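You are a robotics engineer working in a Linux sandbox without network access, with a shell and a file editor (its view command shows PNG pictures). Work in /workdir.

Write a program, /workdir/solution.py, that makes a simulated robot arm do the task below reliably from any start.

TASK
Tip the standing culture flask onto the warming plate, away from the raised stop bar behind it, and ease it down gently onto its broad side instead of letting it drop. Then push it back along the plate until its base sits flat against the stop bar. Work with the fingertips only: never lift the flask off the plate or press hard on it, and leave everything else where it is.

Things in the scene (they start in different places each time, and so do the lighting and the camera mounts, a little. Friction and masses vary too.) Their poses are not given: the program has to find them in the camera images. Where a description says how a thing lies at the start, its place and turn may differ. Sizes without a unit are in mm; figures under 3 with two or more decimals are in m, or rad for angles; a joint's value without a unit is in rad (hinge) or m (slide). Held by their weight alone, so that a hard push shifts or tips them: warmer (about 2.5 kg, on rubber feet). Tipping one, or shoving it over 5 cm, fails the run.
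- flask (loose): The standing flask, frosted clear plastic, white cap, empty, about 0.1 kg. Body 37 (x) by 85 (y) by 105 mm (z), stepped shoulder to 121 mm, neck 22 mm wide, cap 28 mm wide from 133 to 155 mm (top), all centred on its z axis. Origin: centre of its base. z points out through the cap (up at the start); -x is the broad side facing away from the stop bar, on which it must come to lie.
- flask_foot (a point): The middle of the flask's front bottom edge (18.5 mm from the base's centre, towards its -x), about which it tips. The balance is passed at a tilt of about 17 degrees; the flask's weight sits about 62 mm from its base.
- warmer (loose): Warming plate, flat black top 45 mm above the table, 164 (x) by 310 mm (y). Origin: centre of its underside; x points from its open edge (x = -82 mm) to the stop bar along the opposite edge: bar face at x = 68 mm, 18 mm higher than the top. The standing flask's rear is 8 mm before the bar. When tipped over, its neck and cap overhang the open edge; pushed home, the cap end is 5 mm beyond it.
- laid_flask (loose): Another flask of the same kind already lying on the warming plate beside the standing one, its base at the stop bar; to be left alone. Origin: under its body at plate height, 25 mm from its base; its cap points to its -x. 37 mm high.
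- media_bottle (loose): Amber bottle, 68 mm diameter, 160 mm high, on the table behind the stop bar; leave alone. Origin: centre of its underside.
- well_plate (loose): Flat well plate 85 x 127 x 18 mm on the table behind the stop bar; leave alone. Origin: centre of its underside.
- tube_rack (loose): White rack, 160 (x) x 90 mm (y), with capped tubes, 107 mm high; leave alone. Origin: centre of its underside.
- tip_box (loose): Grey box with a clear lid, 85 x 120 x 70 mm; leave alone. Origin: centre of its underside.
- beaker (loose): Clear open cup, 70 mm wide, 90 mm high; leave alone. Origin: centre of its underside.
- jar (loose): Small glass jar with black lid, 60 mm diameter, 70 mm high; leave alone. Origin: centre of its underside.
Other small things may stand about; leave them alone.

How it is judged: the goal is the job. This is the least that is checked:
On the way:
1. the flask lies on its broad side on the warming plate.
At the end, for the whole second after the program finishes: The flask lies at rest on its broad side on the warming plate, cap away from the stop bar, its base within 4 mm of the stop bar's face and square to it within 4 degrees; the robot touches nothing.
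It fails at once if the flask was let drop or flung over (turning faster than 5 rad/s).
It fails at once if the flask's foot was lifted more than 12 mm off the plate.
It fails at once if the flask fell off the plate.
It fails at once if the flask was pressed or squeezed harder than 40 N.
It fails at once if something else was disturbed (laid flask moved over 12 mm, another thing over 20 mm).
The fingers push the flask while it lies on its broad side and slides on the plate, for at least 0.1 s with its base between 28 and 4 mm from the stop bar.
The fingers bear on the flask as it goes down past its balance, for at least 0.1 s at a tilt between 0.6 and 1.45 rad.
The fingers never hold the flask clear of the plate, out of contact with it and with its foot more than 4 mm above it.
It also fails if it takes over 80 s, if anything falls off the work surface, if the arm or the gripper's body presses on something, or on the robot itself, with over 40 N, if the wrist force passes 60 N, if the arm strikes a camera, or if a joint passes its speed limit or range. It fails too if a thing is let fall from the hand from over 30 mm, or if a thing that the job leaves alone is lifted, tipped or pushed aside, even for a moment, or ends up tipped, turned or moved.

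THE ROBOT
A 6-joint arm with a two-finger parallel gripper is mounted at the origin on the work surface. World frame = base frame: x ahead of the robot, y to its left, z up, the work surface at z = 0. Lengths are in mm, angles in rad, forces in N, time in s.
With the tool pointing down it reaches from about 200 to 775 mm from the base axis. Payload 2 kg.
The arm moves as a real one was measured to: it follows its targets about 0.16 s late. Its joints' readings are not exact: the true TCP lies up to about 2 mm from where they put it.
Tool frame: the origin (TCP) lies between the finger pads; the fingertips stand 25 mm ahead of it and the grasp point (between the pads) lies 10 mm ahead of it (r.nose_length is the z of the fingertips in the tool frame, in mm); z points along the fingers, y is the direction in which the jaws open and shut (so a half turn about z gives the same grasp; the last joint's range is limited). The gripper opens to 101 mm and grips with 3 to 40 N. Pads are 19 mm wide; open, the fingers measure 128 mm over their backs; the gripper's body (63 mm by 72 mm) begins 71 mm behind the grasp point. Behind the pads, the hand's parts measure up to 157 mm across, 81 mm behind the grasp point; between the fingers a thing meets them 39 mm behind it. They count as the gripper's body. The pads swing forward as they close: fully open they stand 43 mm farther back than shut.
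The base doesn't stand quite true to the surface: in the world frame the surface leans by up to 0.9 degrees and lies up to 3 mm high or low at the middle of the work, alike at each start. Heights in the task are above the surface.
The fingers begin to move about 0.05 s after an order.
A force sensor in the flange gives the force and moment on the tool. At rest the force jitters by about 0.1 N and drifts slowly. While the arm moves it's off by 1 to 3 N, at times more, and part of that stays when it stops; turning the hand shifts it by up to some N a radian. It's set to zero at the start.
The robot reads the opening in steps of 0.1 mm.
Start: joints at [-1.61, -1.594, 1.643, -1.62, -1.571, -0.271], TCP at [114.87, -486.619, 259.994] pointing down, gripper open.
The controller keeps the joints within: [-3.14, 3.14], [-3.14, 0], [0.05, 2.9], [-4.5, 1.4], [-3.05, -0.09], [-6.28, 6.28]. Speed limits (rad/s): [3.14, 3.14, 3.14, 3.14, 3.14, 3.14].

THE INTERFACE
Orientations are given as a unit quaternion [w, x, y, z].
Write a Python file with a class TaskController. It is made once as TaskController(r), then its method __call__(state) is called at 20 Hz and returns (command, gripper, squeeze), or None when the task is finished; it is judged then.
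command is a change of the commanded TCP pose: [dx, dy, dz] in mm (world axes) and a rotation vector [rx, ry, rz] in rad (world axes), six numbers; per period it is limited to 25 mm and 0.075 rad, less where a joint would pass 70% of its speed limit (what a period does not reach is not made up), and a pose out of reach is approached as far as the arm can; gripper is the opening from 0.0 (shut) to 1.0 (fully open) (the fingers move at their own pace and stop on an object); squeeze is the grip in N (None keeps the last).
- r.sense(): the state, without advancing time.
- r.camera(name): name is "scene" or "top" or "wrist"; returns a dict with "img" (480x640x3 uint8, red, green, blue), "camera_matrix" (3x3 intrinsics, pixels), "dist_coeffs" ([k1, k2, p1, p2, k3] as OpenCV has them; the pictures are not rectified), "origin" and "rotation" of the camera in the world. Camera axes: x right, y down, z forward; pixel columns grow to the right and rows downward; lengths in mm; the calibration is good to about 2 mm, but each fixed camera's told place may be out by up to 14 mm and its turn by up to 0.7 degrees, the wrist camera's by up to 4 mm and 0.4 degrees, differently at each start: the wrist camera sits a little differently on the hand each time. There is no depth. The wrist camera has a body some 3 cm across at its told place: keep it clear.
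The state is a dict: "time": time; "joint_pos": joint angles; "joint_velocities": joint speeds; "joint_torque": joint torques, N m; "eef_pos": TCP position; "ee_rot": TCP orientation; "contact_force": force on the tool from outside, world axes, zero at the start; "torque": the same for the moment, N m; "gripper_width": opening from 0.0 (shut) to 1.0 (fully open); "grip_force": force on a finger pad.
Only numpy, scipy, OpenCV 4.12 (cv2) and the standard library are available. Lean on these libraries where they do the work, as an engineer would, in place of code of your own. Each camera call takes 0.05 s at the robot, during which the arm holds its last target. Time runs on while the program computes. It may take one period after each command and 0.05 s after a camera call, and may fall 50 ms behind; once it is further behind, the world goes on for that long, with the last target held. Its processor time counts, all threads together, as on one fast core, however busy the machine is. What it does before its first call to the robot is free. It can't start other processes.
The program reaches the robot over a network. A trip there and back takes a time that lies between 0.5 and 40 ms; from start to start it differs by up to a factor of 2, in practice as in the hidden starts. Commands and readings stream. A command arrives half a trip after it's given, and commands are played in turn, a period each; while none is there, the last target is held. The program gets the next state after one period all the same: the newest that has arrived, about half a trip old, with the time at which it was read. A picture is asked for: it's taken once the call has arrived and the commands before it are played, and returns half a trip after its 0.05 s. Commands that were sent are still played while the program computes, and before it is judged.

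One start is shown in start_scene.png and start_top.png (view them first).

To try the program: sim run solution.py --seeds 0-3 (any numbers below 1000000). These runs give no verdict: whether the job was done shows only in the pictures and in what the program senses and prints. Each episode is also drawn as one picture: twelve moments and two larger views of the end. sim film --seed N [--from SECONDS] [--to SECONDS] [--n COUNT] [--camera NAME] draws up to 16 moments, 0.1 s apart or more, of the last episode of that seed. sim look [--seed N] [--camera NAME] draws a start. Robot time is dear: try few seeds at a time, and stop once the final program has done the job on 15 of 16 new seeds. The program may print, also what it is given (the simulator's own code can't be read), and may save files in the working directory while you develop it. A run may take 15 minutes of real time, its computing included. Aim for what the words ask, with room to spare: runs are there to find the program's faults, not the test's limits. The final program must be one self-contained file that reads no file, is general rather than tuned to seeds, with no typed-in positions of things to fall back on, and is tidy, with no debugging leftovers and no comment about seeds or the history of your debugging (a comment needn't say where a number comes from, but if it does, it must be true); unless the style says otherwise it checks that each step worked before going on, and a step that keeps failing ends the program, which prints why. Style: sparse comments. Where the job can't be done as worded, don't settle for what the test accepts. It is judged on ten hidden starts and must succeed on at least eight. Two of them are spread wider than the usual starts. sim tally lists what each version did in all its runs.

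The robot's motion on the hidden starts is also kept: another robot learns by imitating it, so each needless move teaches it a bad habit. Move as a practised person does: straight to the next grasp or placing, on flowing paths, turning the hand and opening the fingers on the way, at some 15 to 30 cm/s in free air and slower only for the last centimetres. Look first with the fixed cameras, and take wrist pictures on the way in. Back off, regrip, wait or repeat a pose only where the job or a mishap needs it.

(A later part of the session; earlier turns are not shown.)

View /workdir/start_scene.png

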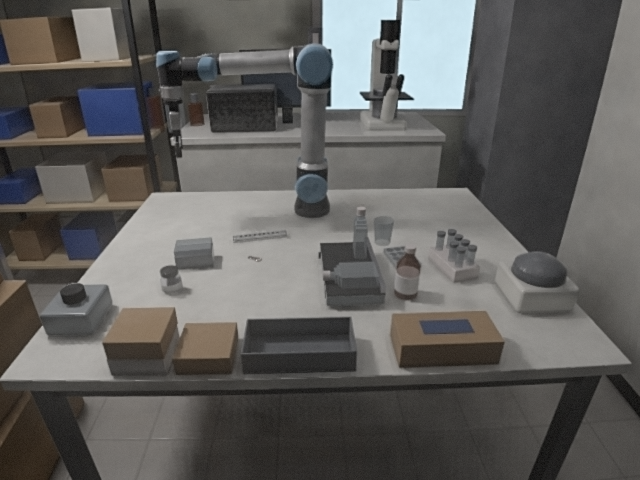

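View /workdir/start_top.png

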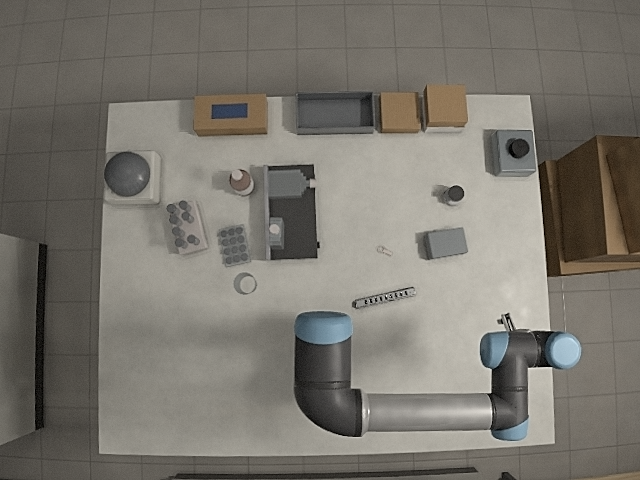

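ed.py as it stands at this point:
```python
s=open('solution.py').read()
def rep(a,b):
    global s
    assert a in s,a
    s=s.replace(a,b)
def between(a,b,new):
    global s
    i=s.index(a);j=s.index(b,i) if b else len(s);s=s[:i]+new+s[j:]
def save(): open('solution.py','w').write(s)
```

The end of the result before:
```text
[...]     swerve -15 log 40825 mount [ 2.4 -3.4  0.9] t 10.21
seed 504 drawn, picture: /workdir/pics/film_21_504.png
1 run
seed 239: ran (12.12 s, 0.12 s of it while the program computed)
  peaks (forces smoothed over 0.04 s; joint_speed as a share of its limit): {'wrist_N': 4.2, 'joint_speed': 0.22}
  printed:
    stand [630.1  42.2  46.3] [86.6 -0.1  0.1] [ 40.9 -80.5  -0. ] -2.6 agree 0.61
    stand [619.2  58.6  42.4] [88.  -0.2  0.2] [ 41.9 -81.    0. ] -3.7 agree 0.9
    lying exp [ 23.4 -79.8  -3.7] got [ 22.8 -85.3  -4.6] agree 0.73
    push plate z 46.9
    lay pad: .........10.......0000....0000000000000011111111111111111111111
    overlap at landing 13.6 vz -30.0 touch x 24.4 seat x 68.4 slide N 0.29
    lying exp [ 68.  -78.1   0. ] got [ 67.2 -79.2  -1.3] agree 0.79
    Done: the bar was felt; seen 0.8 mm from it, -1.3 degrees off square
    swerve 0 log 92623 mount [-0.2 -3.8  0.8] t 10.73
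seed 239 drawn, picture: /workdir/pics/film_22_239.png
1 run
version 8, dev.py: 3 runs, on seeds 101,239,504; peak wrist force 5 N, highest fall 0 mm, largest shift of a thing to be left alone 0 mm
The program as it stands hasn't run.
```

```bash
cd /workdir; cat solution.py hook.py > dev.py; cat >> dev.py <<'E'
_ls2=locate_standing;_n=[0]
def locate_standing(*a):
    p,f,g=_ls2(*a);_n[0]+=1
    return (Frame([0,0,40])*p,Frame([0,0,40])*f,g) if False else (p,Frame([0,0,40*(_n[0]==2)])*f,g)
E
sim run dev.py --seeds 105; cat solution.py; awk 'length>112' solution.py
```

```text
seed 105: ran (16.75 s, 0.13 s of it while the program computed)
  peaks (forces smoothed over 0.04 s; joint_speed as a share of its limit): {'wrist_N': 6.63, 'joint_speed': 0.25}
  printed:
    stand [608.   72.5  45.3] [89.8 -0.1  0.2] [41.2 70.6  0. ] 0.9 agree 0.73
    stand [592.1  54.7  44.2] [90.9 -0.1  0.1] [41.6 70.7  0. ] 0.6 agree 0.87
    stand [590.7  54.2  43.2] [90.9 -0.  -0. ] [41.7 71.   0. ] 0.6 agree 0.92
    lying exp [23.2 70.8  0.6] got [24.1 70.  -1. ] agree 0.76
    push plate z 45.8
    lay pad: ...............................................00.......0000...000000000000011111111111111111111111111
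    overlap at landing 13.3 vz -30.0 touch x 24.2 seat x 68.3 slide N 0.31
    lying exp [68.  70.5  0. ] got [68.6 72.  -1. ] agree 0.89
    Done: the bar was felt; seen -0.6 mm from it, -1.0 degrees off square
    swerve 0 log 15926 mount [-3.9 -0.6 -0.2] t 15.36
seed 105 drawn, picture: /workdir/pics/film_23_105.png
1 run
"""Lay a culture flask down on the warming plate and push it home.

The open fingers straddle the cap without gripping it: the rear one tips the
flask, the front one lets it down and then pushes it against the stop bar.
"""
from collections import deque
from itertools import product

import cv2
import numpy as np
from scipy.interpolate import BPoly
from scipy.spatial.transform import Rotation

DT = 0.05
PLATE_Z, EDGE_X, BAR_X, BAR_Z, HALF_LEN = 45.0, -82.0, 68.0, 18.0, 155.0
HALF_T, HALF_W, BODY, HEIGHT, CAP_R = 18.5, 42.5, 105.0, 155.0, 14.0
CLUTTER_Z = 70.0
STAND_X = BAR_X - 8.0 - HALF_T
MAX_OPEN, PAD_HALF, LINK, LINK_SHUT = 101.0, 9.5, 55.0, 3.2
SHOULDER_Z, WRIST_OFFSET, WRIST_LINK, WRIST_TO_TCP, MAX_STRETCH = 162.5, 133.3, 99.7, 308.0, 800.0
SQUEEZE = 20.0

ENTRY_GAP = 10.0  # between each pad and the cap on the way in
OVERLAP = 15.0  # of the fingertips past the top of the cap
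HAND_LEAN = np.radians(62)  # when the flask lies flat
LAST_TILT = np.radians(96)  # past flat, so that the pad comes free
PUSH_Z = 15.0  # above the plate, lower than the top of the bar
STEER_ARM = 110.0  # from the cap end to the point a sliding flask turns about
PAD_TOUCH, PAD_SEATED = 0.02, 1.2
BUMP_FORCE, ABORT_FORCE = 18.0, 35.0
HOME_GAP, HOME_TURN = 4.0, np.radians(2.5)
MARGIN = 12.0  # how far the clutter may be from where it is seen
ATTEMPTS = 3


class Failure(Exception):
    pass


class Frame:
    def __init__(self, pos=(0, 0, 0), rot=Rotation.identity()):
        self.pos, self.rot = np.array(pos, float), rot

    def __call__(self, points):
        return np.asarray(points) @ self.rot.as_matrix().T + self.pos

    def __mul__(self, other):
        return Frame(self(other.pos), self.rot * other.rot)

    def inv(self):
        return Frame(-self.rot.inv().apply(self.pos), self.rot.inv())


def quat(wxyz):
    return Rotation.from_quat(np.roll(wxyz, -1))


def turn(angle):
    return Rotation.from_rotvec([0, 0, angle])


def lean(angle):
    return Rotation.from_rotvec([0, -angle, 0])


def ease(x, start=0.0, end=1.0):
    u = np.clip((x - start) / (end - start), 0, 1)
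    return u * u * (3 - 2 * u)


def curve(controls):
    """A Bezier curve as a function of arc length, and its length."""
    points = BPoly(np.array(controls, float)[:, None], [0, 1])(np.linspace(0, 1, 300))
    arc = np.r_[0, np.cumsum(np.linalg.norm(np.diff(points, axis=0), axis=1))]
    return (lambda s: np.array([np.interp(s, arc, c) for c in points.T])), arc[-1]


def progress(marks, speeds):
    """Run from the first mark to the last, one value per period."""
    s = marks[0]
    while s < marks[-1]:
        s = min(marks[-1], s + DT * np.sqrt(np.interp(s, marks, np.square(speeds))))
        yield s


# ---- vision ----

def outline(corners, spacing):
    """Close point pairs along a polyline whose brighter side is on the left."""
    pairs = []
    corners = np.array(corners, float)
    for a, b in zip(corners, corners[1:]):
        length = np.linalg.norm(b - a)
        at = np.linspace(a, b, int(length / spacing) + 2)[1:-1]
        pairs.append(np.stack([at, at + (b - a) / length], 1))
    return np.vstack(pairs)


PLATE_EDGES = outline([[BAR_X - 8, -HALF_LEN, 0], [EDGE_X, -HALF_LEN, 0],
                       [EDGE_X, HALF_LEN, 0], [BAR_X - 8, HALF_LEN, 0]], 6)
ALONG_EDGES = np.vstack([outline([[EDGE_X, -HALF_LEN, 0], [EDGE_X, HALF_LEN, 0]], 16),
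                         outline([[BAR_X, HALF_LEN, BAR_Z], [BAR_X, -HALF_LEN, BAR_Z]], 16)])
STANDING_EDGES = np.vstack([
    outline([[-HALF_T, HALF_W, 0], [-HALF_T, -HALF_W, 0], [HALF_T, -HALF_W, 0]], 5),
    outline([[HALF_T, HALF_W, BODY], [-HALF_T, HALF_W, BODY],
             [-HALF_T, -HALF_W, BODY], [HALF_T, -HALF_W, BODY]], 4),
    outline([[CAP_R * np.cos(a), CAP_R * np.sin(a), HEIGHT]
             for a in np.linspace(0, 2 * np.pi, 37)], 2)])


class View:
    """An undistorted picture; `hidden` spans the hand, in camera axes."""

    def __init__(self, shot, mount_error=(0, 0, 0), hidden=None):
        self.matrix = np.asarray(shot["camera_matrix"], float)
        self.rgb = cv2.undistort(shot["img"], self.matrix, np.asarray(shot["dist_coeffs"], float))
        grey = cv2.cvtColor(self.rgb, cv2.COLOR_RGB2GRAY)
        self.img = cv2.GaussianBlur(np.log(grey.astype(np.float32) + 20), (0, 0), 0.8)
        self.from_world = (Frame(shot["origin"], quat(shot["rotation"])) * Frame(mount_error)).inv()
        self.clear = np.zeros_like(self.img)
        self.clear[4:-4, 4:-4] = 1
        if hidden is not None:
            cv2.fillConvexPoly(self.clear, cv2.convexHull(self.pixels(hidden).astype(np.int32)), 0)

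    def pixels(self, local):
        rays = local @ self.matrix.T
        return rays[..., :2] / rays[..., 2:]

    def project(self, points):
        return self.pixels(self.from_world(points))

    def plan(self, img, frame, size, step):
        """`img` resampled onto the xy plane of `frame`."""
        plane = self.from_world * frame
        homography = self.matrix @ np.column_stack([plane.rot.as_matrix()[:, :2] * step, plane.pos])
        return cv2.warpPerspective(img, homography, size, borderMode=cv2.BORDER_REPLICATE,
                                   flags=cv2.INTER_LINEAR | cv2.WARP_INVERSE_MAP)

    def edge_pixels(self, edges):
        px = self.project(edges)
        at, along = px[:, 0], px[:, 1] - px[:, 0]
        normal = along[:, ::-1] * [1, -1] / np.linalg.norm(along, axis=1, keepdims=True)
        return at, normal

    def sees(self, px):
        return cv2.remap(self.clear, px.astype(np.float32), None, cv2.INTER_NEAREST) > 0

    def contrast(self, px, normal):
        """Edge strength; a reversed edge counts for less, as glare can cause one."""
        left, right = (cv2.remap(self.img, (px + n).astype(np.float32), None, cv2.INTER_CUBIC)
                       for n in (normal, -normal))
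        return np.maximum(left - right, 0.4 * (right - left)) * self.sees(px)


def fit_edges(view, model, guess, spread, reaches, faintest=0.02):
    """Fit model(p) to the picture's edges; returns p and the share of edges that agree."""
    p, spread = np.array(guess, float), np.array(spread, float)
    for reach in reaches:
        at, normal = view.edge_pixels(model(p))
        offsets = np.arange(-reach, reach + 0.1, 0.25)
        strength = view.contrast(at + offsets[:, None, None] * normal, normal)
        miss = offsets[strength.argmax(0)]
        seen = view.sees(at[None])[0]
        found = seen & (strength.max(0) > faintest) & (np.abs(miss) < reach)
        moved = view.project(np.array([model(p + 1e-3 * d)[:, 0] for d in np.diag(spread)]))
        jac, miss = 1e3 * ((moved - at) * normal).sum(2).T[found], miss[found]
        step = np.zeros(len(p))
        for scale in np.geomspace(reach, 1.2, 8):
            weighted = jac.T / (1 + ((miss - jac @ step) / scale) ** 2) ** 2
            step = np.linalg.solve(weighted @ jac + 2 * np.eye(len(p)),
                                   weighted @ miss - 2 * (p - guess) / spread)
        p += step * spread
    return p, np.sum(np.abs(miss - jac @ step) < 1.2) / max(seen.sum(), 30)


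def best_shift(view, frame, edges, shifts):
    """The shift of the edge model that meets the most contrast."""
    _, normal = view.edge_pixels(frame(edges))
    px = view.pixels((view.from_world * frame)(edges[:, 0] + shifts[:, None]))
    strength = view.contrast(px, 1.5 * normal)
    return shifts[np.tanh(strength / 0.12).sum(1).argmax()]


def grid(xs, ys, zs=0.0):
    return np.stack(np.meshgrid(xs, ys, zs), -1).reshape(-1, 3)


def warmer_template(side, yaw, step):
    """The dark plate from above, with the standing flask towards y = side."""
    half = int(190 / step)
    gx, gy = np.meshgrid(*[np.arange(-half, half + 1, dtype=np.float32) * step] * 2)
    c, s = np.float32([np.cos(yaw), np.sin(yaw)])
    x, y = c * gx + s * gy, (c * gy - s * gx) * side

    def box(x0, x1, y0, y1):
        return np.clip(np.minimum.reduce([x - x0, x1 - x, y - y0, y1 - y]) / step + 0.5, 0, 1)

    return 0.8 * (box(-48, BAR_X, -120, -35) + box(23, BAR_X, 30, 115)) - box(EDGE_X, BAR_X, -HALF_LEN, HALF_LEN)


def slopes(img):
    return cv2.merge([cv2.Sobel(img, -1, *axis, scale=1 / 8) for axis in ((1, 0), (0, 1))])


def match_warmer(view, corner, size, step, sides, yaws):
    """The best match of edge directions, as (score, x, y, yaw)."""
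    img = slopes(view.plan(view.img, Frame([*corner, PLATE_Z]), size, step))
    img /= np.linalg.norm(img, axis=2, keepdims=True) + 0.1
    matches = []
    for side in sides:
        for yaw in yaws:
            template = slopes(warmer_template(side, yaw, step))
            template /= np.linalg.norm(template, axis=2).sum()
            _, score, _, at = cv2.minMaxLoc(cv2.matchTemplate(img, template, cv2.TM_CCORR))
            matches.append((score, *(corner + (np.array(at) + len(template) // 2) * step), yaw))
    return max(matches)


def nudged(frame, p):
    return frame * Frame(p[:3], turn(p[3]))


def locate_standing(view, plate, flask_y, reach):
    """Refine the plate's frame and find the standing flask on it."""
    p, _ = fit_edges(view, lambda p: nudged(plate, p)(PLATE_EDGES),
                     np.zeros(4), [15, 15, 0.1, 0.03], (reach, reach / 3))
    # A shadow's edge can pass for the plate's, so only the turn is taken from this fit.
    plate = plate * Frame(rot=turn(p[3]))
    start = np.array([STAND_X, flask_y, 0])
    edges = np.vstack([STANDING_EDGES + start, ALONG_EDGES])
    shifts = grid(np.arange(-36, 37, 2), np.arange(-48, 49, 2))
    dx, dy, _ = best_shift(view, plate, edges, shifts)
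    along = best_shift(view, plate, PLATE_EDGES, grid(dx, np.arange(-40, 41)))
    plate = plate * Frame(along)
    start[1] += dy - along[1]

    def frames(p):
        top = nudged(plate, p) * Frame(rot=Rotation.from_rotvec([p[4], p[5], 0]))
        return top, top * Frame([p[6], p[7], 0], turn(p[8]))

    def model(p):
        top, flask = frames(p)
        return np.vstack([top(PLATE_EDGES), flask(STANDING_EDGES)])

    p, _ = fit_edges(view, model, [0, 0, 0, 0, 0, 0, *start],
                     [8, 8, 3, 0.03, 0.006, 0.006, 2, 8, 0.08], (6, 4, 3))
    top, flask = frames(p)
    _, agree = fit_edges(view, lambda p: flask(STANDING_EDGES + p), np.zeros(3), [0.1] * 3, (4,))
    return top, flask, agree


def layout_score(view, plate, side):
    """How well the brightness within the plate agrees with a layout of the flasks."""
    step = 5
    template = warmer_template(side, 0, step)
    half = len(template) // 2
    img = view.plan(view.img, plate * Frame([-half * step, -half * step, BAR_Z]), template.shape, step)
    inside = np.s_[half - 28:half + 29, half - 11:half + 10]
    return np.corrcoef(img[inside].ravel(), template[inside].ravel())[0, 1]


def survey(view):
    """Rough frames of the plate's top and of the flask, from the overhead camera."""
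    score, x, y, yaw = match_warmer(view, (50, -600), (115, 150), 8, (-1, 1), np.radians(np.arange(0, 180, 5)))
    if score < 0.25:
        raise Failure("the warming plate is not to be seen from above")
    plate = Frame([x, y, PLATE_Z], turn(yaw))
    reverse = plate * Frame([EDGE_X + BAR_X, 0, 0], turn(np.pi))
    plate, side = max(product((plate, reverse), (-1, 1)), key=lambda layout: layout_score(view, *layout))
    _, x, y, yaw = match_warmer(view, plate.pos[:2] - 210, (106, 106), 4, (side,),
                                plate.rot.as_rotvec()[2] + np.radians(np.arange(-4, 5)))
    return locate_standing(view, Frame([x, y, PLATE_Z], turn(yaw)), side * HALF_LEN / 2, 5)[:2]


def find_clutter(view, flask):
    """Points on the bulky things before the plate, told from the table by tint or darkness."""
    step, size = 3, (110, 160)
    corner = np.array([EDGE_X - STAND_X - 15 - step * size[0], -step * size[1] / 2, CLUTTER_Z - PLATE_Z])
    rgb = view.plan(view.rgb, flask * Frame(corner), size, step).astype(np.float32)
    red, green, blue = cv2.split(np.log(cv2.GaussianBlur(rgb, (0, 0), 1) + 5))
    tint = blue - red - np.median(blue - red)
    mask = (tint > 0.038) | (tint < -0.25) | (green < np.median(green) - 0.7)
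    mask = cv2.morphologyEx(mask.astype(np.uint8), cv2.MORPH_OPEN,
                            cv2.getStructuringElement(cv2.MORPH_ELLIPSE, (13, 13)), borderValue=0)
    return corner[:2] + step * np.argwhere(mask.T)


def register(view, plate, flask):
    """The plate's frame as a fixed camera places it, given the known layout on the plate."""
    edges = np.vstack([PLATE_EDGES[::2], ALONG_EDGES, (plate.inv() * flask)(STANDING_EDGES)])
    span = np.arange(-45, 46, 3)
    plate = plate * Frame(best_shift(view, plate, edges, grid(span, span)))
    p, _ = fit_edges(view, lambda p: nudged(plate, p)(edges), np.zeros(4), [3, 3, 0.1, 0.004], (2, 1.5))
    return nudged(plate, p)


def lying_edges(eye, with_base):
    """The lying flask's outline as seen from `eye`; plate axes, origin at its foot."""
    side = np.array([[-121, -11], [-121, -20], [-113, -20], [-113, -31],
                     [-BODY, -31], [-BODY, -HALF_W], [0, -HALF_W]])
    corners = np.vstack([side, side[::-1] * [1, -1]])
    cap = [[-133, -CAP_R], [-133, CAP_R], [-HEIGHT, CAP_R], [-HEIGHT, -CAP_R], [-133, -CAP_R]]
    edges = [outline([[*corner, HALF_T + 5] for corner in cap], 3)]
    for a, b in zip(corners, corners[1:]):
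        if with_base or min(a[0], b[0]) < 0:
            z = 0 if np.linalg.det([b - a, eye[:2] - a]) < 0 else 2 * HALF_T
            edges.append(outline([[*a, z], [*b, z]], 1.5 if a[0] == b[0] < 0 else 3))
    return np.vstack(edges)


def locate_lying(view, plate, expected):
    """The lying flask's foot (x, y, turn) on the plate, and how well the picture agrees."""
    start = np.r_[expected, 0, 0]
    edges = lying_edges((view.from_world * plate).inv().pos - [*start[:2], 0], start[0] < BAR_X - 20)
    # The light decides whether a clear side shows its upper or lower edge, so each may shift.
    body = edges[:, :1, :1] > -125
    left, right = (body & (sign * edges[:, :1, 1:2] > 0) for sign in (1, -1))

    def placed(p):
        return Frame([p[0], p[1], 0], turn(p[2]))(edges + (p[3] * left + p[4] * right) * [0, 1, 0])

    start[:2] += best_shift(view, plate, placed(start), grid(np.arange(-30, 21, 2), np.arange(-16, 17)))[:2]
    p, agree = fit_edges(view, lambda p: plate(placed(p)), start, [8, 8, 0.1, 5, 5], (3, 2, 2), faintest=0.07)
    return p[:3], agree


# ---- motion ----

FOOT = Frame([-HALF_T, 0, 0])
HAND_DOWN = Rotation.from_matrix([[0, -1, 0], [-1, 0, 0], [0, 0, -1]])
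# The leaning hand's low parts from above: distance behind the front fingertip, radius.
LOW_PARTS = np.array([[5, 11], [22, 11], [50, 20], [78, 34]])


def stretch(hand):
    """The distance that upper arm and forearm must span for a hand pose."""
    wrist = hand([0, 0, -WRIST_TO_TCP]) - [0, 0, SHOULDER_Z]
    heading = np.arctan2(wrist[1], wrist[0]) - np.arcsin(min(1, WRIST_OFFSET / np.hypot(*wrist[:2])))
    across = turn(heading).apply([0, 1, 0])
    link = np.cross(hand.rot.apply([0, 0, 1]), across)
    return np.linalg.norm(wrist - WRIST_OFFSET * across - WRIST_LINK * link / np.linalg.norm(link))


def room_for_hand(clutter, swerve):
    """Clearances of the hand's low parts, under the lying flask's cap and behind it."""
    c, s = np.cos(swerve), np.sin(swerve)
    tips = np.array([[OVERLAP * c, OVERLAP * s], [-7, 0] + PAD_HALF * np.sign(s) * np.array([-s, c])])
    centres = tips[:, None] - [HALF_T + HEIGHT, 0] - LOW_PARTS[:, :1] * [c, s]
    return np.linalg.norm(centres - clutter[:, None, None], axis=3).min(0, initial=np.inf) - LOW_PARTS[:, 1]


class TaskController:
    def __init__(self, r):
        self.r = r
        self.state = self.target = self.camera_from_tool = None
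        self.opening, self.swerve, self.dodge = MAX_OPEN, 0.0, 0.0
        self.finger_orders = deque(maxlen=3)  # delayed, as the arm lags more than the fingers
        self.mount_error = np.zeros(3)
        self.steps = self.run()

    def __call__(self, state):
        self.state = state
        try:
            return next(self.steps, None)
        except Failure as reason:
            print("Stopped:", reason)
            return None

    def run(self):
        self.target = self.hand()
        overview = View(self.r.camera("top"))
        plate, flask = survey(overview)
        clutter = find_clutter(overview, flask)
        self.calibrate_wrist_camera()

        for attempt in range(ATTEMPTS):
            if attempt:
                yield from self.back_off(flask)
            plate, flask = yield from self.straddle_cap(plate, flask)
            self.choose_swerve(flask, clutter)
            cap_end = yield from self.lay_down(flask)
            if cap_end is not None:
                break
        else:
            raise Failure("the flask does not come over onto the fingertip")

        plate_from_above = register(overview, plate, flask)
        foot = plate.inv() * flask * FOOT
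        expected = np.r_[foot.pos[:2], foot.rot.as_rotvec()[2]]
        lying = self.look_for_lying(plate_from_above, expected)
        if lying is None or np.all(np.abs(lying - expected) < [5, 10, 0.05]):
            lying = expected  # no slip is seen, and the wrist camera's measure is the finer
        # Where the pad left the cap gives the plate's height better than the cameras do.
        cap_end, slope = plate.inv()(cap_end), np.cos(self.swerve) / np.tan(HAND_LEAN)
        rise = cap_end[2] - HALF_T + (cap_end[0] - lying[0] + HEIGHT) * slope
        if abs(rise) > 11:
            raise Failure(f"the flask left the fingertip {rise:.0f} mm above the plate")
        plate = plate * Frame([0, 0, rise])

        for _ in range(ATTEMPTS):
            lying, seated = yield from self.push_home(plate, lying)
            yield from self.withdraw(plate)
            seen = self.look_for_lying(plate_from_above, lying)
            outcome = "the bar was felt" if seated else "the bar was not felt"
            if seen is not None:
                lying = seen
                outcome += f"; seen {BAR_X - seen[0]:.1f} mm from it, {np.degrees(seen[2]):.1f} degrees off square"
            if seated and BAR_X - lying[0] < HOME_GAP and abs(lying[2]) < HOME_TURN:
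                print("Done:", outcome)
                return
        raise Failure("the flask will not seat: " + outcome)

    def hand(self):
        return Frame(self.state["eef_pos"], quat(self.state["ee_rot"]))

    def tip_z(self, opening):
        reach = np.sqrt(LINK ** 2 - (LINK_SHUT + np.array([0, opening / 2])) ** 2)
        return self.r.nose_length - reach[0] + reach[1]

    def front_tip(self, opening):
        return np.array([0, opening / 2, self.tip_z(opening)])

    def command(self, pose, opening):
        if np.linalg.norm(self.state["contact_force"]) > ABORT_FORCE:
            raise Failure("the hand is pressing on something")
        move = np.r_[pose.pos - self.target.pos, (pose.rot * self.target.rot.inv()).as_rotvec()]
        self.target, self.opening = pose, opening
        self.finger_orders.append(opening / MAX_OPEN)
        return move, self.finger_orders[0], SQUEEZE

    def check_free(self, doing):
        if np.linalg.norm(self.state["contact_force"]) > BUMP_FORCE:
            raise Failure("the hand met something while " + doing)

    def calibrate_wrist_camera(self):
        """Find how the camera sits on the hand from where it sees the fingertips."""
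        view = View(self.r.camera("wrist"))
        _, y, z = self.front_tip(self.state["gripper_width"] * MAX_OPEN)
        corners = np.array([[-PAD_HALF + 2, y, z], [PAD_HALF, y, z], [PAD_HALF, y + 11, z]])
        tips = np.vstack([outline(corners, 1), outline(corners[::-1] * [1, -1, 1], 1)])
        span = np.arange(-5, 5.1, 0.5)
        guess = -best_shift(view, self.target, tips, grid(span, span, span[::2]))
        error, agree = fit_edges(view, lambda p: self.target(tips - p), guess, [2, 2, 2], (3, 3))
        self.camera_from_tool = view.from_world * self.target
        if agree > 0.7:
            # The fingertips tell little about the error along the line of sight.
            sight = [0, 0, z] - self.camera_from_tool.inv().pos
            self.mount_error = self.camera_from_tool.rot.apply(error - sight * (sight @ error) / (sight @ sight))

    def wrist_view(self):
        _, y, z = self.front_tip(self.opening)
        hand = np.array([[PAD_HALF + 3, y + 15, z], [15, y + 35, z - 45], [-30, y + 45, z - 80]])
        hand = self.camera_from_tool(np.vstack([hand, hand * [1, -1, 1]]))
        return View(self.r.camera("wrist"), self.mount_error, hand)

    def look_for_lying(self, plate, expected):
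        """None if the flask is not plain to see, as when the elbow is over it."""
        lying, agree = locate_lying(View(self.r.camera("top")), plate, expected)
        return lying if agree > 0.6 else None

    def cradle_pose(self, flask, tilt):
        """Hand pose and opening that keep the cap loosely between the pads at a tilt."""
        hand_lean = HAND_LEAN * min(tilt / (np.pi / 2), 1)
        askew = tilt - hand_lean
        # The play is taken up before the balance, so the flask has no room to fall.
        front_gap = ENTRY_GAP * (1 - ease(tilt, 0, 0.24))
        rear_gap = np.interp(tilt, [0, 0.18, 0.6, 1.45], [ENTRY_GAP, 2.5, 2.5, 21])
        opening = (2 * CAP_R + OVERLAP * np.sin(askew)) / np.cos(askew) + front_gap + rear_gap
        rot = turn(self.swerve * ease(tilt, 0.55, 1.35)) * lean(hand_lean) * HAND_DOWN
        to_pad = (lean(-tilt) * rot).apply([0, 1, 0]) * [1, 1, 0]
        rim = Frame(lean(tilt).apply([HALF_T, 0, HEIGHT] + CAP_R * to_pad / np.linalg.norm(to_pad)), rot)
        return flask * FOOT * rim * Frame([0, front_gap, OVERLAP] - self.front_tip(opening)), opening

    def choose_swerve(self, flask, clutter):
        """The least sideways turn of the leaning hand that is in reach and clear of the clutter."""
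        options = []
        for self.swerve in np.radians(np.arange(-60, 61, 15)):
            if stretch(self.cradle_pose(flask * Frame([-25, 0, 0]), LAST_TILT)[0]) < MAX_STRETCH:
                room = np.minimum(room_for_hand(clutter, self.swerve), MARGIN)
                options.append((room.sum(), -abs(self.swerve), room.min(), self.swerve))
        if not options:
            raise Failure("the lying flask would be out of reach")
        *_, tightest, self.swerve = max(options)
        if tightest < -MARGIN:
            raise Failure("there is no room for the hand before the plate")
        self.dodge = -np.sign(self.swerve) * min((MARGIN - tightest) / 2, 5)

    def straddle_cap(self, plate, flask):
        """One arc down over the cap, corrected by a wrist picture on the way."""
        start = self.target
        goal, opening = self.cradle_pose(flask, 0)
        path, length = curve([start.pos, (start.pos + goal.pos) / 2 + [0, 0, 45],
                              goal.pos + [0, 0, 125], goal.pos])
        swing = (goal.rot * start.rot.inv()).as_rotvec()
        marks = np.linspace(0, length, 100)
        speeds = np.minimum(np.sqrt(900 + 1400 * marks),
                            np.interp(length - marks, [0, 25, 110, 220], [30, 80, 170, 290]))
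        flask_y = plate.inv()(flask.pos)[1]
        seen_at, looks, shift, twist = None, 0, np.zeros(3), np.zeros(3)
        for s in progress(marks, speeds):
            in_sight = np.linalg.norm((self.hand().pos - goal.pos)[:2]) < 90 or s > length - 95
            if seen_at is None and in_sight:
                plate_seen, flask, agree = locate_standing(self.wrist_view(), plate, flask_y, 36)
                looks += 1
                if agree > 0.55:
                    true_goal, _ = self.cradle_pose(flask, 0)
                    shift, twist = true_goal.pos - goal.pos, (true_goal.rot * goal.rot.inv()).as_rotvec()
                    seen_at = s
                elif looks == ATTEMPTS:
                    raise Failure("the wrist camera does not find the standing flask")
            blend = 0 if seen_at is None else ease(s, seen_at, length - 28)
            rot = Rotation.from_rotvec(swing * ease(s, 0, 0.84 * length) + twist * blend) * start.rot
            self.check_free("reaching for the cap")
            yield self.command(Frame(path(s) + shift * blend, rot), opening)
        return plate_seen, flask

    def back_off(self, flask):
        """Rise to where the wrist camera sees the standing flask again."""
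        start = self.target
        goal, opening = self.cradle_pose(flask * Frame([-110, 0, 70]), 0)
        swing = (goal.rot * start.rot.inv()).as_rotvec()
        for u in ease(np.arange(1, 24), 0, 20):
            yield self.command(Frame(start.pos + u * (goal.pos - start.pos),
                                     Rotation.from_rotvec(u * swing) * start.rot), opening)

    def lay_down(self, flask):
        """Returns where the cap end was when the pad last bore it, or None if it never did."""
        flat, _ = self.cradle_pose(flask, np.pi / 2)
        cap_in_hand = (flat.inv() * flask * FOOT)([-HEIGHT, 0, HALF_T])
        cap_end = None
        for tilt in progress([0, 0.08, 0.38, 0.7, 1.2, 1.49, LAST_TILT],
                             [0.1, 0.42, 0.42, 0.85, 0.85, 0.22, 0.16]):
            if tilt > 0.65 and self.state["grip_force"] > PAD_TOUCH:
                cap_end = self.hand()(cap_in_hand)
            elif tilt > (1.0 if cap_end is None else np.pi / 2):
                break
            self.check_free("laying the flask down")
            yield self.command(*self.cradle_pose(flask, tilt))
        return cap_end

    def pusher(self):
        """The middle of the front fingertip's edge, or its leading corner if the hand has swerved."""
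        return self.front_tip(self.opening) + [PAD_HALF * np.sign(self.swerve), 0, 0]

    def push_pose(self, plate, tip, yaw):
        rot = turn(yaw + self.swerve) * lean(HAND_LEAN) * HAND_DOWN
        return plate * Frame(tip, rot) * Frame(-self.pusher())

    def push_home(self, plate, lying):
        """Push the cap end with the front fingertip, steering the flask square on the way."""
        x, y, skew = lying
        travel = BAR_X - x
        steering = max(travel - 8, 4)

        def course(s):
            u = np.clip(s / steering, 0, 1)
            yaw = skew * (1 - u)
            pivot_y = y + skew * (STEER_ARM - HEIGHT + steering * (u - u * u / 2))
            return np.array([x - HEIGHT + s, pivot_y - STEER_ARM * yaw + self.dodge, PUSH_Z]), yaw

        tip = (plate.inv() * self.target)(self.pusher())
        ready, _ = course(-4)
        behind = ready - [6, 0, 0]
        path, length = curve([tip, [min(behind[0], tip[0]), tip[1], min(tip[2], PUSH_Z)], behind, ready])
        start = self.target.rot
        twist = (self.push_pose(plate, ready, skew).rot * start.inv()).as_rotvec()
        for s in progress([0, length / 2, length], [35, 80, 40]):
            hand = Frame(plate(path(s)), Rotation.from_rotvec(twist * ease(s, 0, length)) * start)
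            self.check_free("moving behind the cap")
            yield self.command(hand * Frame(-self.pusher()), self.opening)

        slow_from = max(travel - 3, -3)
        for s in progress([-4, (slow_from - 4) / 2, slow_from, slow_from + 12],
                          [min(35, 10 + abs(travel)), min(65, 10 + 2 * abs(travel)), 6, 6]):
            seated = s > slow_from - 2 and self.state["grip_force"] > PAD_SEATED
            if seated:
                break
            self.check_free("pushing the flask")
            yield self.command(self.push_pose(plate, *course(s)), self.opening)
        return [BAR_X, course(s)[0][1] - self.dodge, 0], seated

    def withdraw(self, plate):
        start = self.target
        path, length = curve(plate.rot.apply([[0, 0, 0], [-22, 0, 0], [-40, 0, 30]]))
        for s in progress([0, length / 2, length], [40, 160, 20]):
            yield self.command(Frame(start.pos + path(s), start.rot), self.opening)
    return 0.8 * (box(-48, BAR_X, -120, -35) + box(23, BAR_X, 30, 115)) - box(EDGE_X, BAR_X, -HALF_LEN, HALF_LEN)
                outcome += f"; seen {BAR_X - seen[0]:.1f} mm from it, {np.degrees(seen[2]):.1f} degrees off square"
            self.mount_error = self.camera_from_tool.rot.apply(error - sight * (sight @ error) / (sight @ sight))
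```

```bash
cd /workdir; python3 - <<'E'
from ed import *
rep("def cradle_pose(self, flask, tilt):","def cradle_pose(self, flask, tilt, swerve=0.0):")
rep("turn(self.swerve * ease(tilt","turn(swerve * ease(tilt")
between("        for self.swerve in","        if not options",'''        for swerve in np.radians(np.arange(-60, 61, 15)):
            farthest, _ = self.cradle_pose(flask * Frame([-25, 0, 0]), LAST_TILT, swerve)
            if stretch(farthest) < MAX_STRETCH:
                room = np.minimum(room_for_hand(clutter, swerve), MARGIN)
                options.append((room.sum(), -abs(swerve), room.min(), swerve))
''')
rep("cradle_pose(flask, np.pi / 2)","cradle_pose(flask, np.pi / 2, self.swerve)")
rep("*self.cradle_pose(flask, tilt))","*self.cradle_pose(flask, tilt, self.swerve))")
rep("    return 0.8 * (box(-48, BAR_X, -120, -35) + box(23, BAR_X, 30, 115)) -","    flasks = box(-48, BAR_X, -120, -35) + box(STAND_X - HALF_T, BAR_X, 30, 115)\n    return 0.8 * flasks -")
rep('''outcome += f"; seen {BAR_X - seen[0]:.1f} mm from it, {np.degrees(seen[2]):.1f} degrees off square"''','''outcome += f"; gap {BAR_X - seen[0]:.1f} mm, skew {np.degrees(seen[2]):.1f} degrees"''')
rep("            self.mount_error = self.camera_from_tool.rot.apply(error - sight * (sight @ error) / (sight @ sight))","            error -= sight * (sight @ error) / (sight @ sight)\n            self.mount_error = self.camera_from_tool.rot.apply(error)")
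rep("abs(rise) > 11","abs(rise) > 13")
save()
E
sim run solution.py --seeds 1000-1007 | grep -v -e printed -e drawn
```

```text
seed 1000: ran (12.12 s, 0.14 s of it while the program computed)
  peaks (forces smoothed over 0.04 s; joint_speed as a share of its limit): {'wrist_N': 5.26, 'joint_speed': 0.28}
    Done: the bar was felt; gap -1.9 mm, skew -0.4 degrees
seed 1001: ran (11.04 s, 0.15 s of it while the program computed)
  peaks (forces smoothed over 0.04 s; joint_speed as a share of its limit): {'wrist_N': 5.17, 'joint_speed': 0.24}
    Done: the bar was felt; gap -0.9 mm, skew -1.5 degrees
seed 1002: ran (11.75 s, 0.15 s of it while the program computed)
  peaks (forces smoothed over 0.04 s; joint_speed as a share of its limit): {'wrist_N': 4.27, 'joint_speed': 0.22}
    Done: the bar was felt; gap 1.3 mm, skew -0.3 degrees
seed 1003: ran (11.32 s, 0.14 s of it while the program computed)
  peaks (forces smoothed over 0.04 s; joint_speed as a share of its limit): {'wrist_N': 5.89, 'joint_speed': 0.27}
    Done: the bar was felt; gap -0.1 mm, skew -0.2 degrees
seed 1004: ran (11.71 s, 0.12 s of it while the program computed)
  peaks (forces smoothed over 0.04 s; joint_speed as a share of its limit): {'wrist_N': 5.55, 'joint_speed': 0.22}
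    Done: the bar was felt; gap 0.8 mm, skew -0.0 degrees
seed 1005: ran (11.88 s, 0.12 s of it while the program computed)
  peaks (forces smoothed over 0.04 s; joint_speed as a share of its limit): {'wrist_N': 6.15, 'joint_speed': 0.24}
    Done: the bar was felt; gap -0.3 mm, skew -0.1 degrees
seed 1006: ran (11.5 s, 0.12 s of it while the program computed)
  peaks (forces smoothed over 0.04 s; joint_speed as a share of its limit): {'wrist_N': 4.19, 'joint_speed': 0.27}
    Done: the bar was felt; gap 0.6 mm, skew 0.1 degrees
seed 1007: ran (12.16 s, 0.16 s of it while the program computed)
  peaks (forces smoothed over 0.04 s; joint_speed as a share of its limit): {'wrist_N': 5.33, 'joint_speed': 0.23}
    Done: the bar was felt; gap 0.0 mm, skew -0.3 degrees
8 run
```

```bash
cd /workdir; sim run solution.py --seeds 1008-1015 | grep -v -e printed -e drawn; sim tally | tail -3; python3 -c "
import cv2,glob,numpy as np
I=[cv2.resize(cv2.imread(glob.glob(f'pics/film_*_{s}.png')[0])[785:965,790:1060],None,fx=1.7,fy=1.7,interpolation=cv2.INTER_CUBIC) for s in range(1000,1016)]
cv2.imwrite('m.png',np.vstack([np.hstack(I[k:k+4]) for k in range(0,16,4)]))"
```

View /workdir/m.png

```text
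seed 1008: ran (11.67 s, 0.12 s of it while the program computed)
  peaks (forces smoothed over 0.04 s; joint_speed as a share of its limit): {'wrist_N': 4.45, 'joint_speed': 0.24}
    Done: the bar was felt; gap 0.5 mm, skew -0.1 degrees
seed 1009: ran (11.97 s, 0.13 s of it while the program computed)
  peaks (forces smoothed over 0.04 s; joint_speed as a share of its limit): {'wrist_N': 5.46, 'joint_speed': 0.23}
    Done: the bar was felt; gap 0.1 mm, skew -0.3 degrees
seed 1010: ran (11.82 s, 0.12 s of it while the program computed)
  peaks (forces smoothed over 0.04 s; joint_speed as a share of its limit): {'wrist_N': 3.97, 'joint_speed': 0.25}
    Done: the bar was felt; gap 2.9 mm, skew -2.0 degrees
seed 1011: ran (12.18 s, 0.12 s of it while the program computed)
  peaks (forces smoothed over 0.04 s; joint_speed as a share of its limit): {'wrist_N': 4.9, 'joint_speed': 0.22}
    Done: the bar was felt; gap 0.8 mm, skew -0.9 degrees
seed 1012: ran (11.77 s, 0.12 s of it while the program computed)
  peaks (forces smoothed over 0.04 s; joint_speed as a share of its limit): {'wrist_N': 3.81, 'joint_speed': 0.23}
    Done: the bar was felt; gap 1.7 mm, skew -1.1 degrees
seed 1013: ran (11.47 s, 0.12 s of it while the program computed)
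  peaks (forces smoothed over 0.04 s; joint_speed as a share of its limit): {'wrist_N': 4.85, 'joint_speed': 0.22}
    Done: the bar was felt; gap -0.4 mm, skew -0.6 degrees
seed 1014: ran (11.54 s, 0.12 s of it while the program computed)
  peaks (forces smoothed over 0.04 s; joint_speed as a share of its limit): {'wrist_N': 5.36, 'joint_speed': 0.25}
    Done: the bar was felt; gap 1.9 mm, skew -0.2 degrees
seed 1015: ran (11.99 s, 0.14 s of it while the program computed)
  peaks (forces smoothed over 0.04 s; joint_speed as a share of its limit): {'wrist_N': 8.16, 'joint_speed': 0.32}
    Done: the bar was felt; gap -1.8 mm, skew -0.4 degrees
8 run
version 8, dev.py: 3 runs, on seeds 101,239,504; peak wrist force 5 N, highest fall 0 mm, largest shift of a thing to be left alone 0 mm
version 9, dev.py: 1 runs, on seeds 105; peak wrist force 7 N, highest fall 0 mm, largest shift of a thing to be left alone 0 mm
version 10, solution.py as it stands: 16 runs, on seeds 1000-1015; peak wrist force 8 N, highest fall 0 mm, largest shift of a thing to be left alone 0 mm
```

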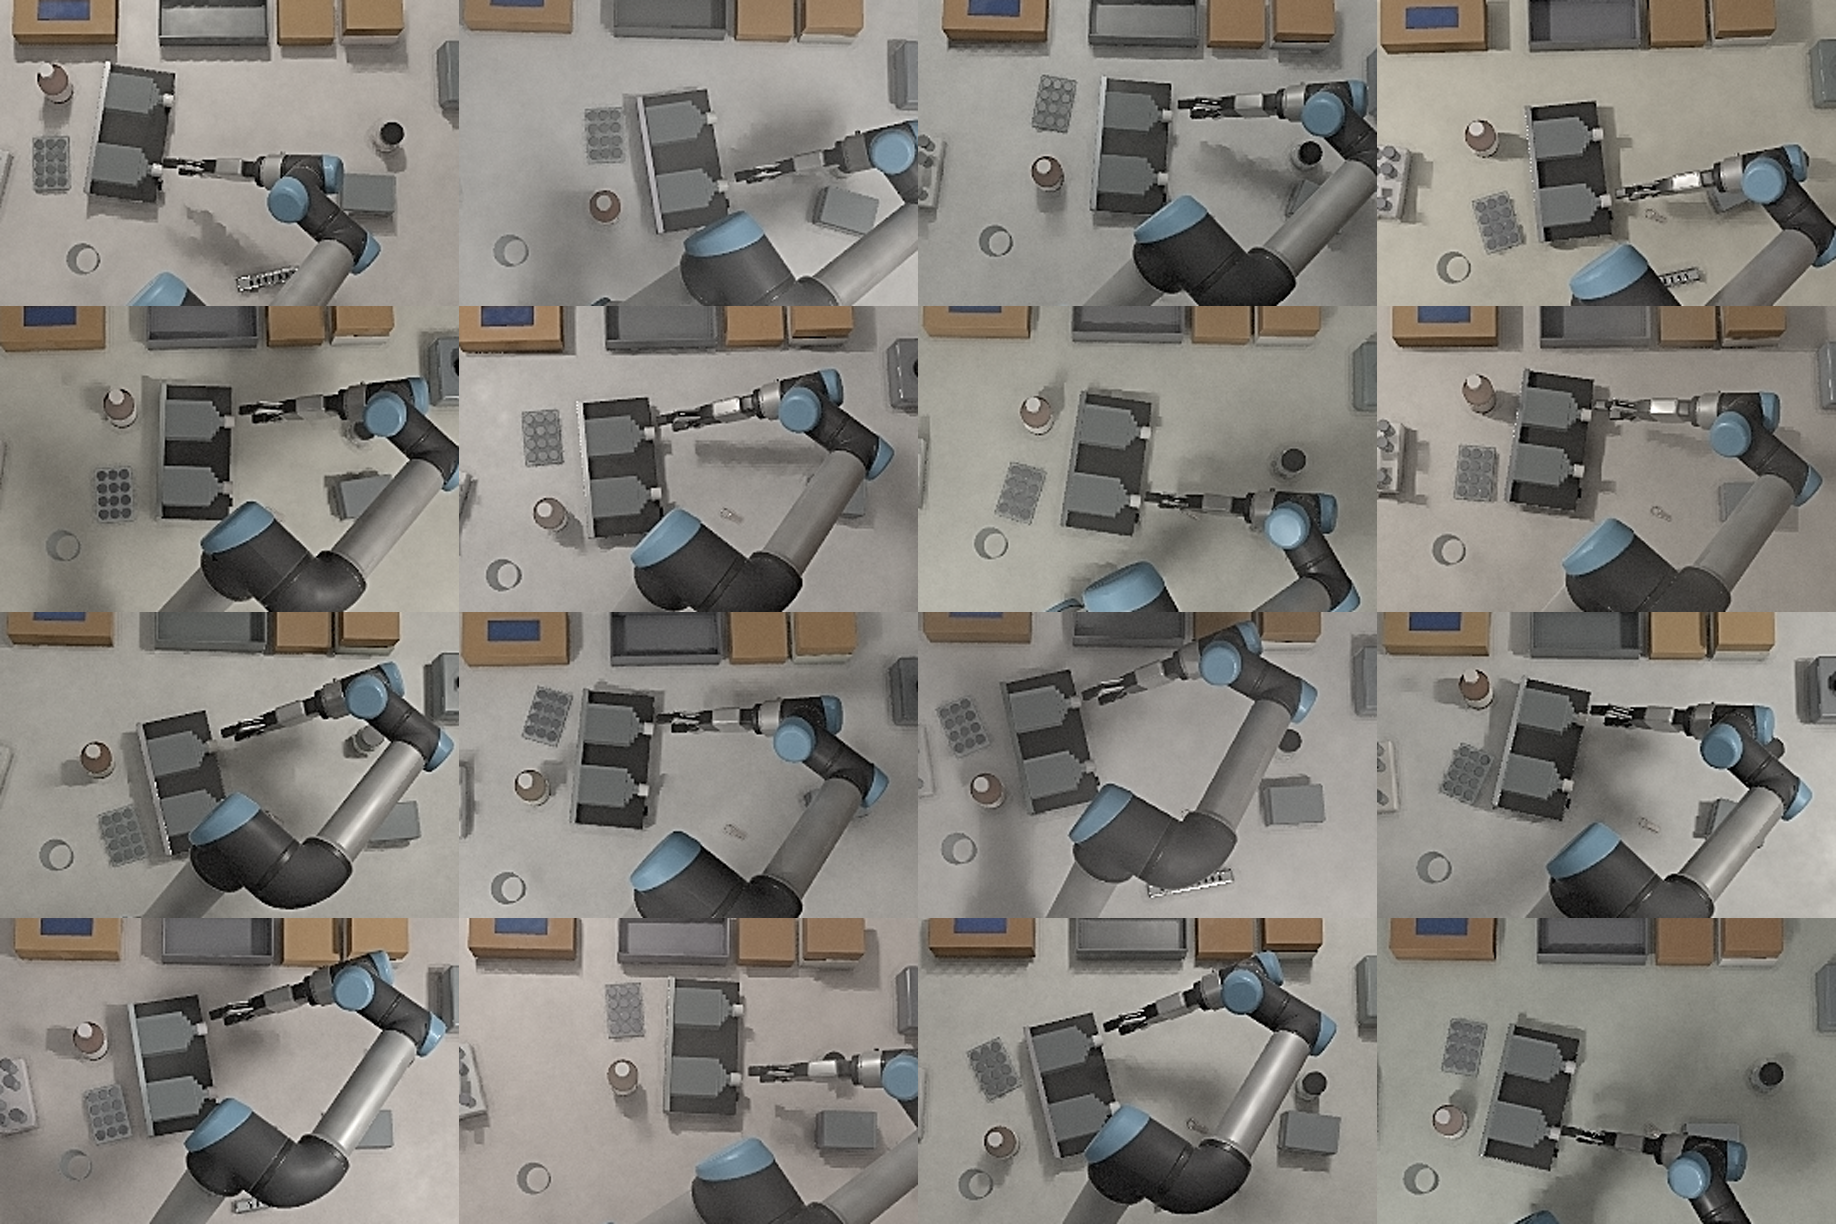

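```bash
cd /workdir; python3 -c "
import cv2,glob,numpy as np
im=cv2.imread(glob.glob('pics/film_*_1010.png')[0])
cv2.imwrite('pics/check.png',cv2.convertScaleAbs(np.hstack([cv2.resize(a,(800,800),interpolation=cv2.INTER_CUBIC) for a in (im[730:980,170:420],im[810:920,825:935])]),alpha=1.5))"
mkdir -p scratch; mv t[0-9]*.py base.py fit.py ob.py ed.py show.py rect.py probe.py hook.py dev.py m.png m2.png data tops scratch/; rm -rf __pycache__; ls; grep -nE "open\(|pickle|seed|print" solution.py; sim tally | tail -1
```

View /workdir/pics/check.png

```text
pics
scratch
solution.py
start_scene.png
start_top.png
367:            print("Stopped:", reason)
410:                print("Done:", outcome)
version 10, solution.py as it stands: 16 runs, on seeds 1000-1015; peak wrist force 8 N, highest fall 0 mm, largest shift of a thing to be left alone 0 mm
```

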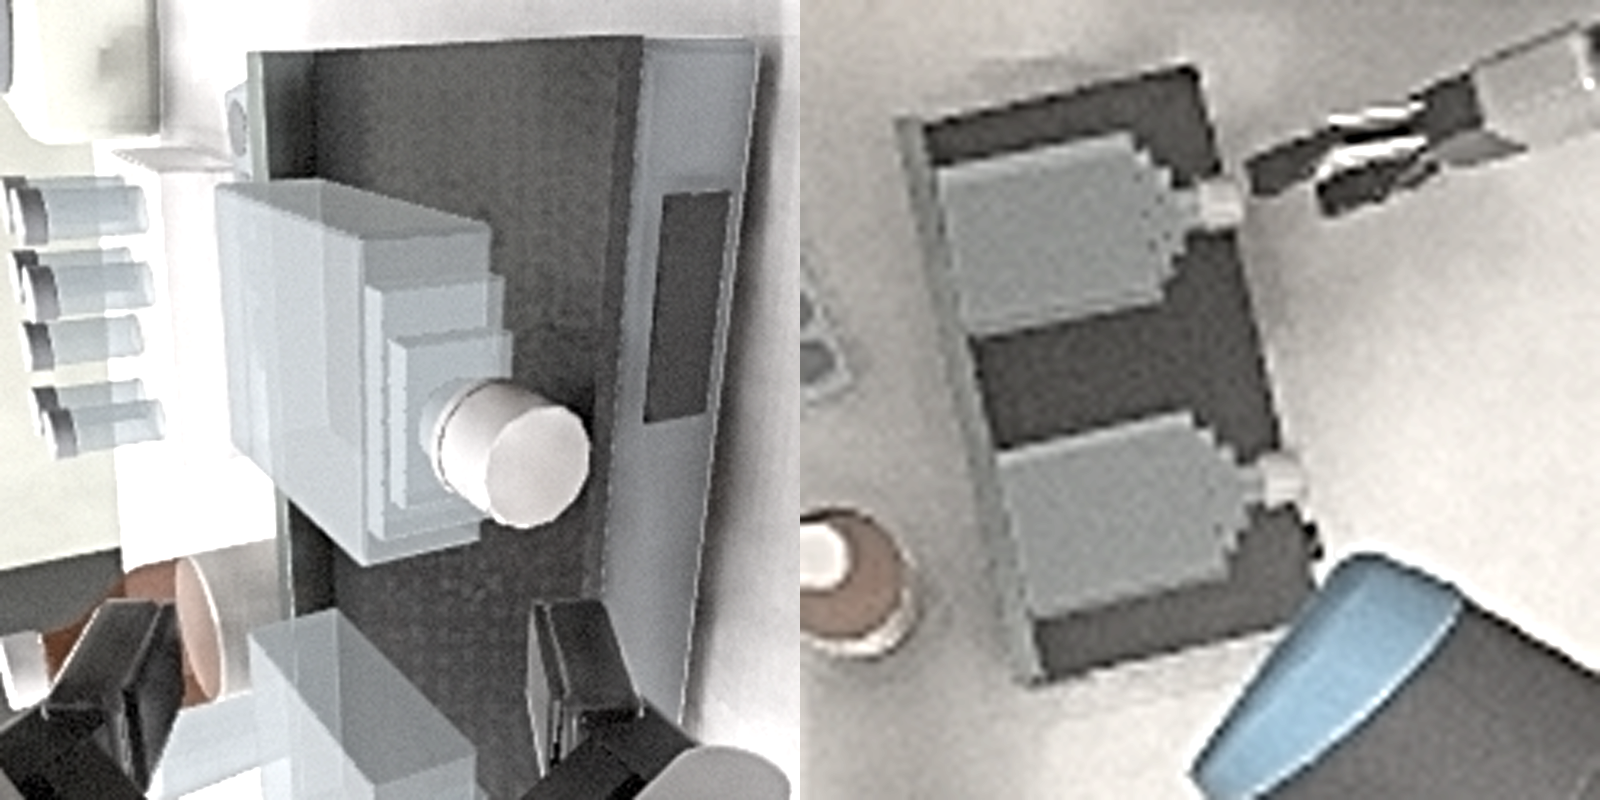

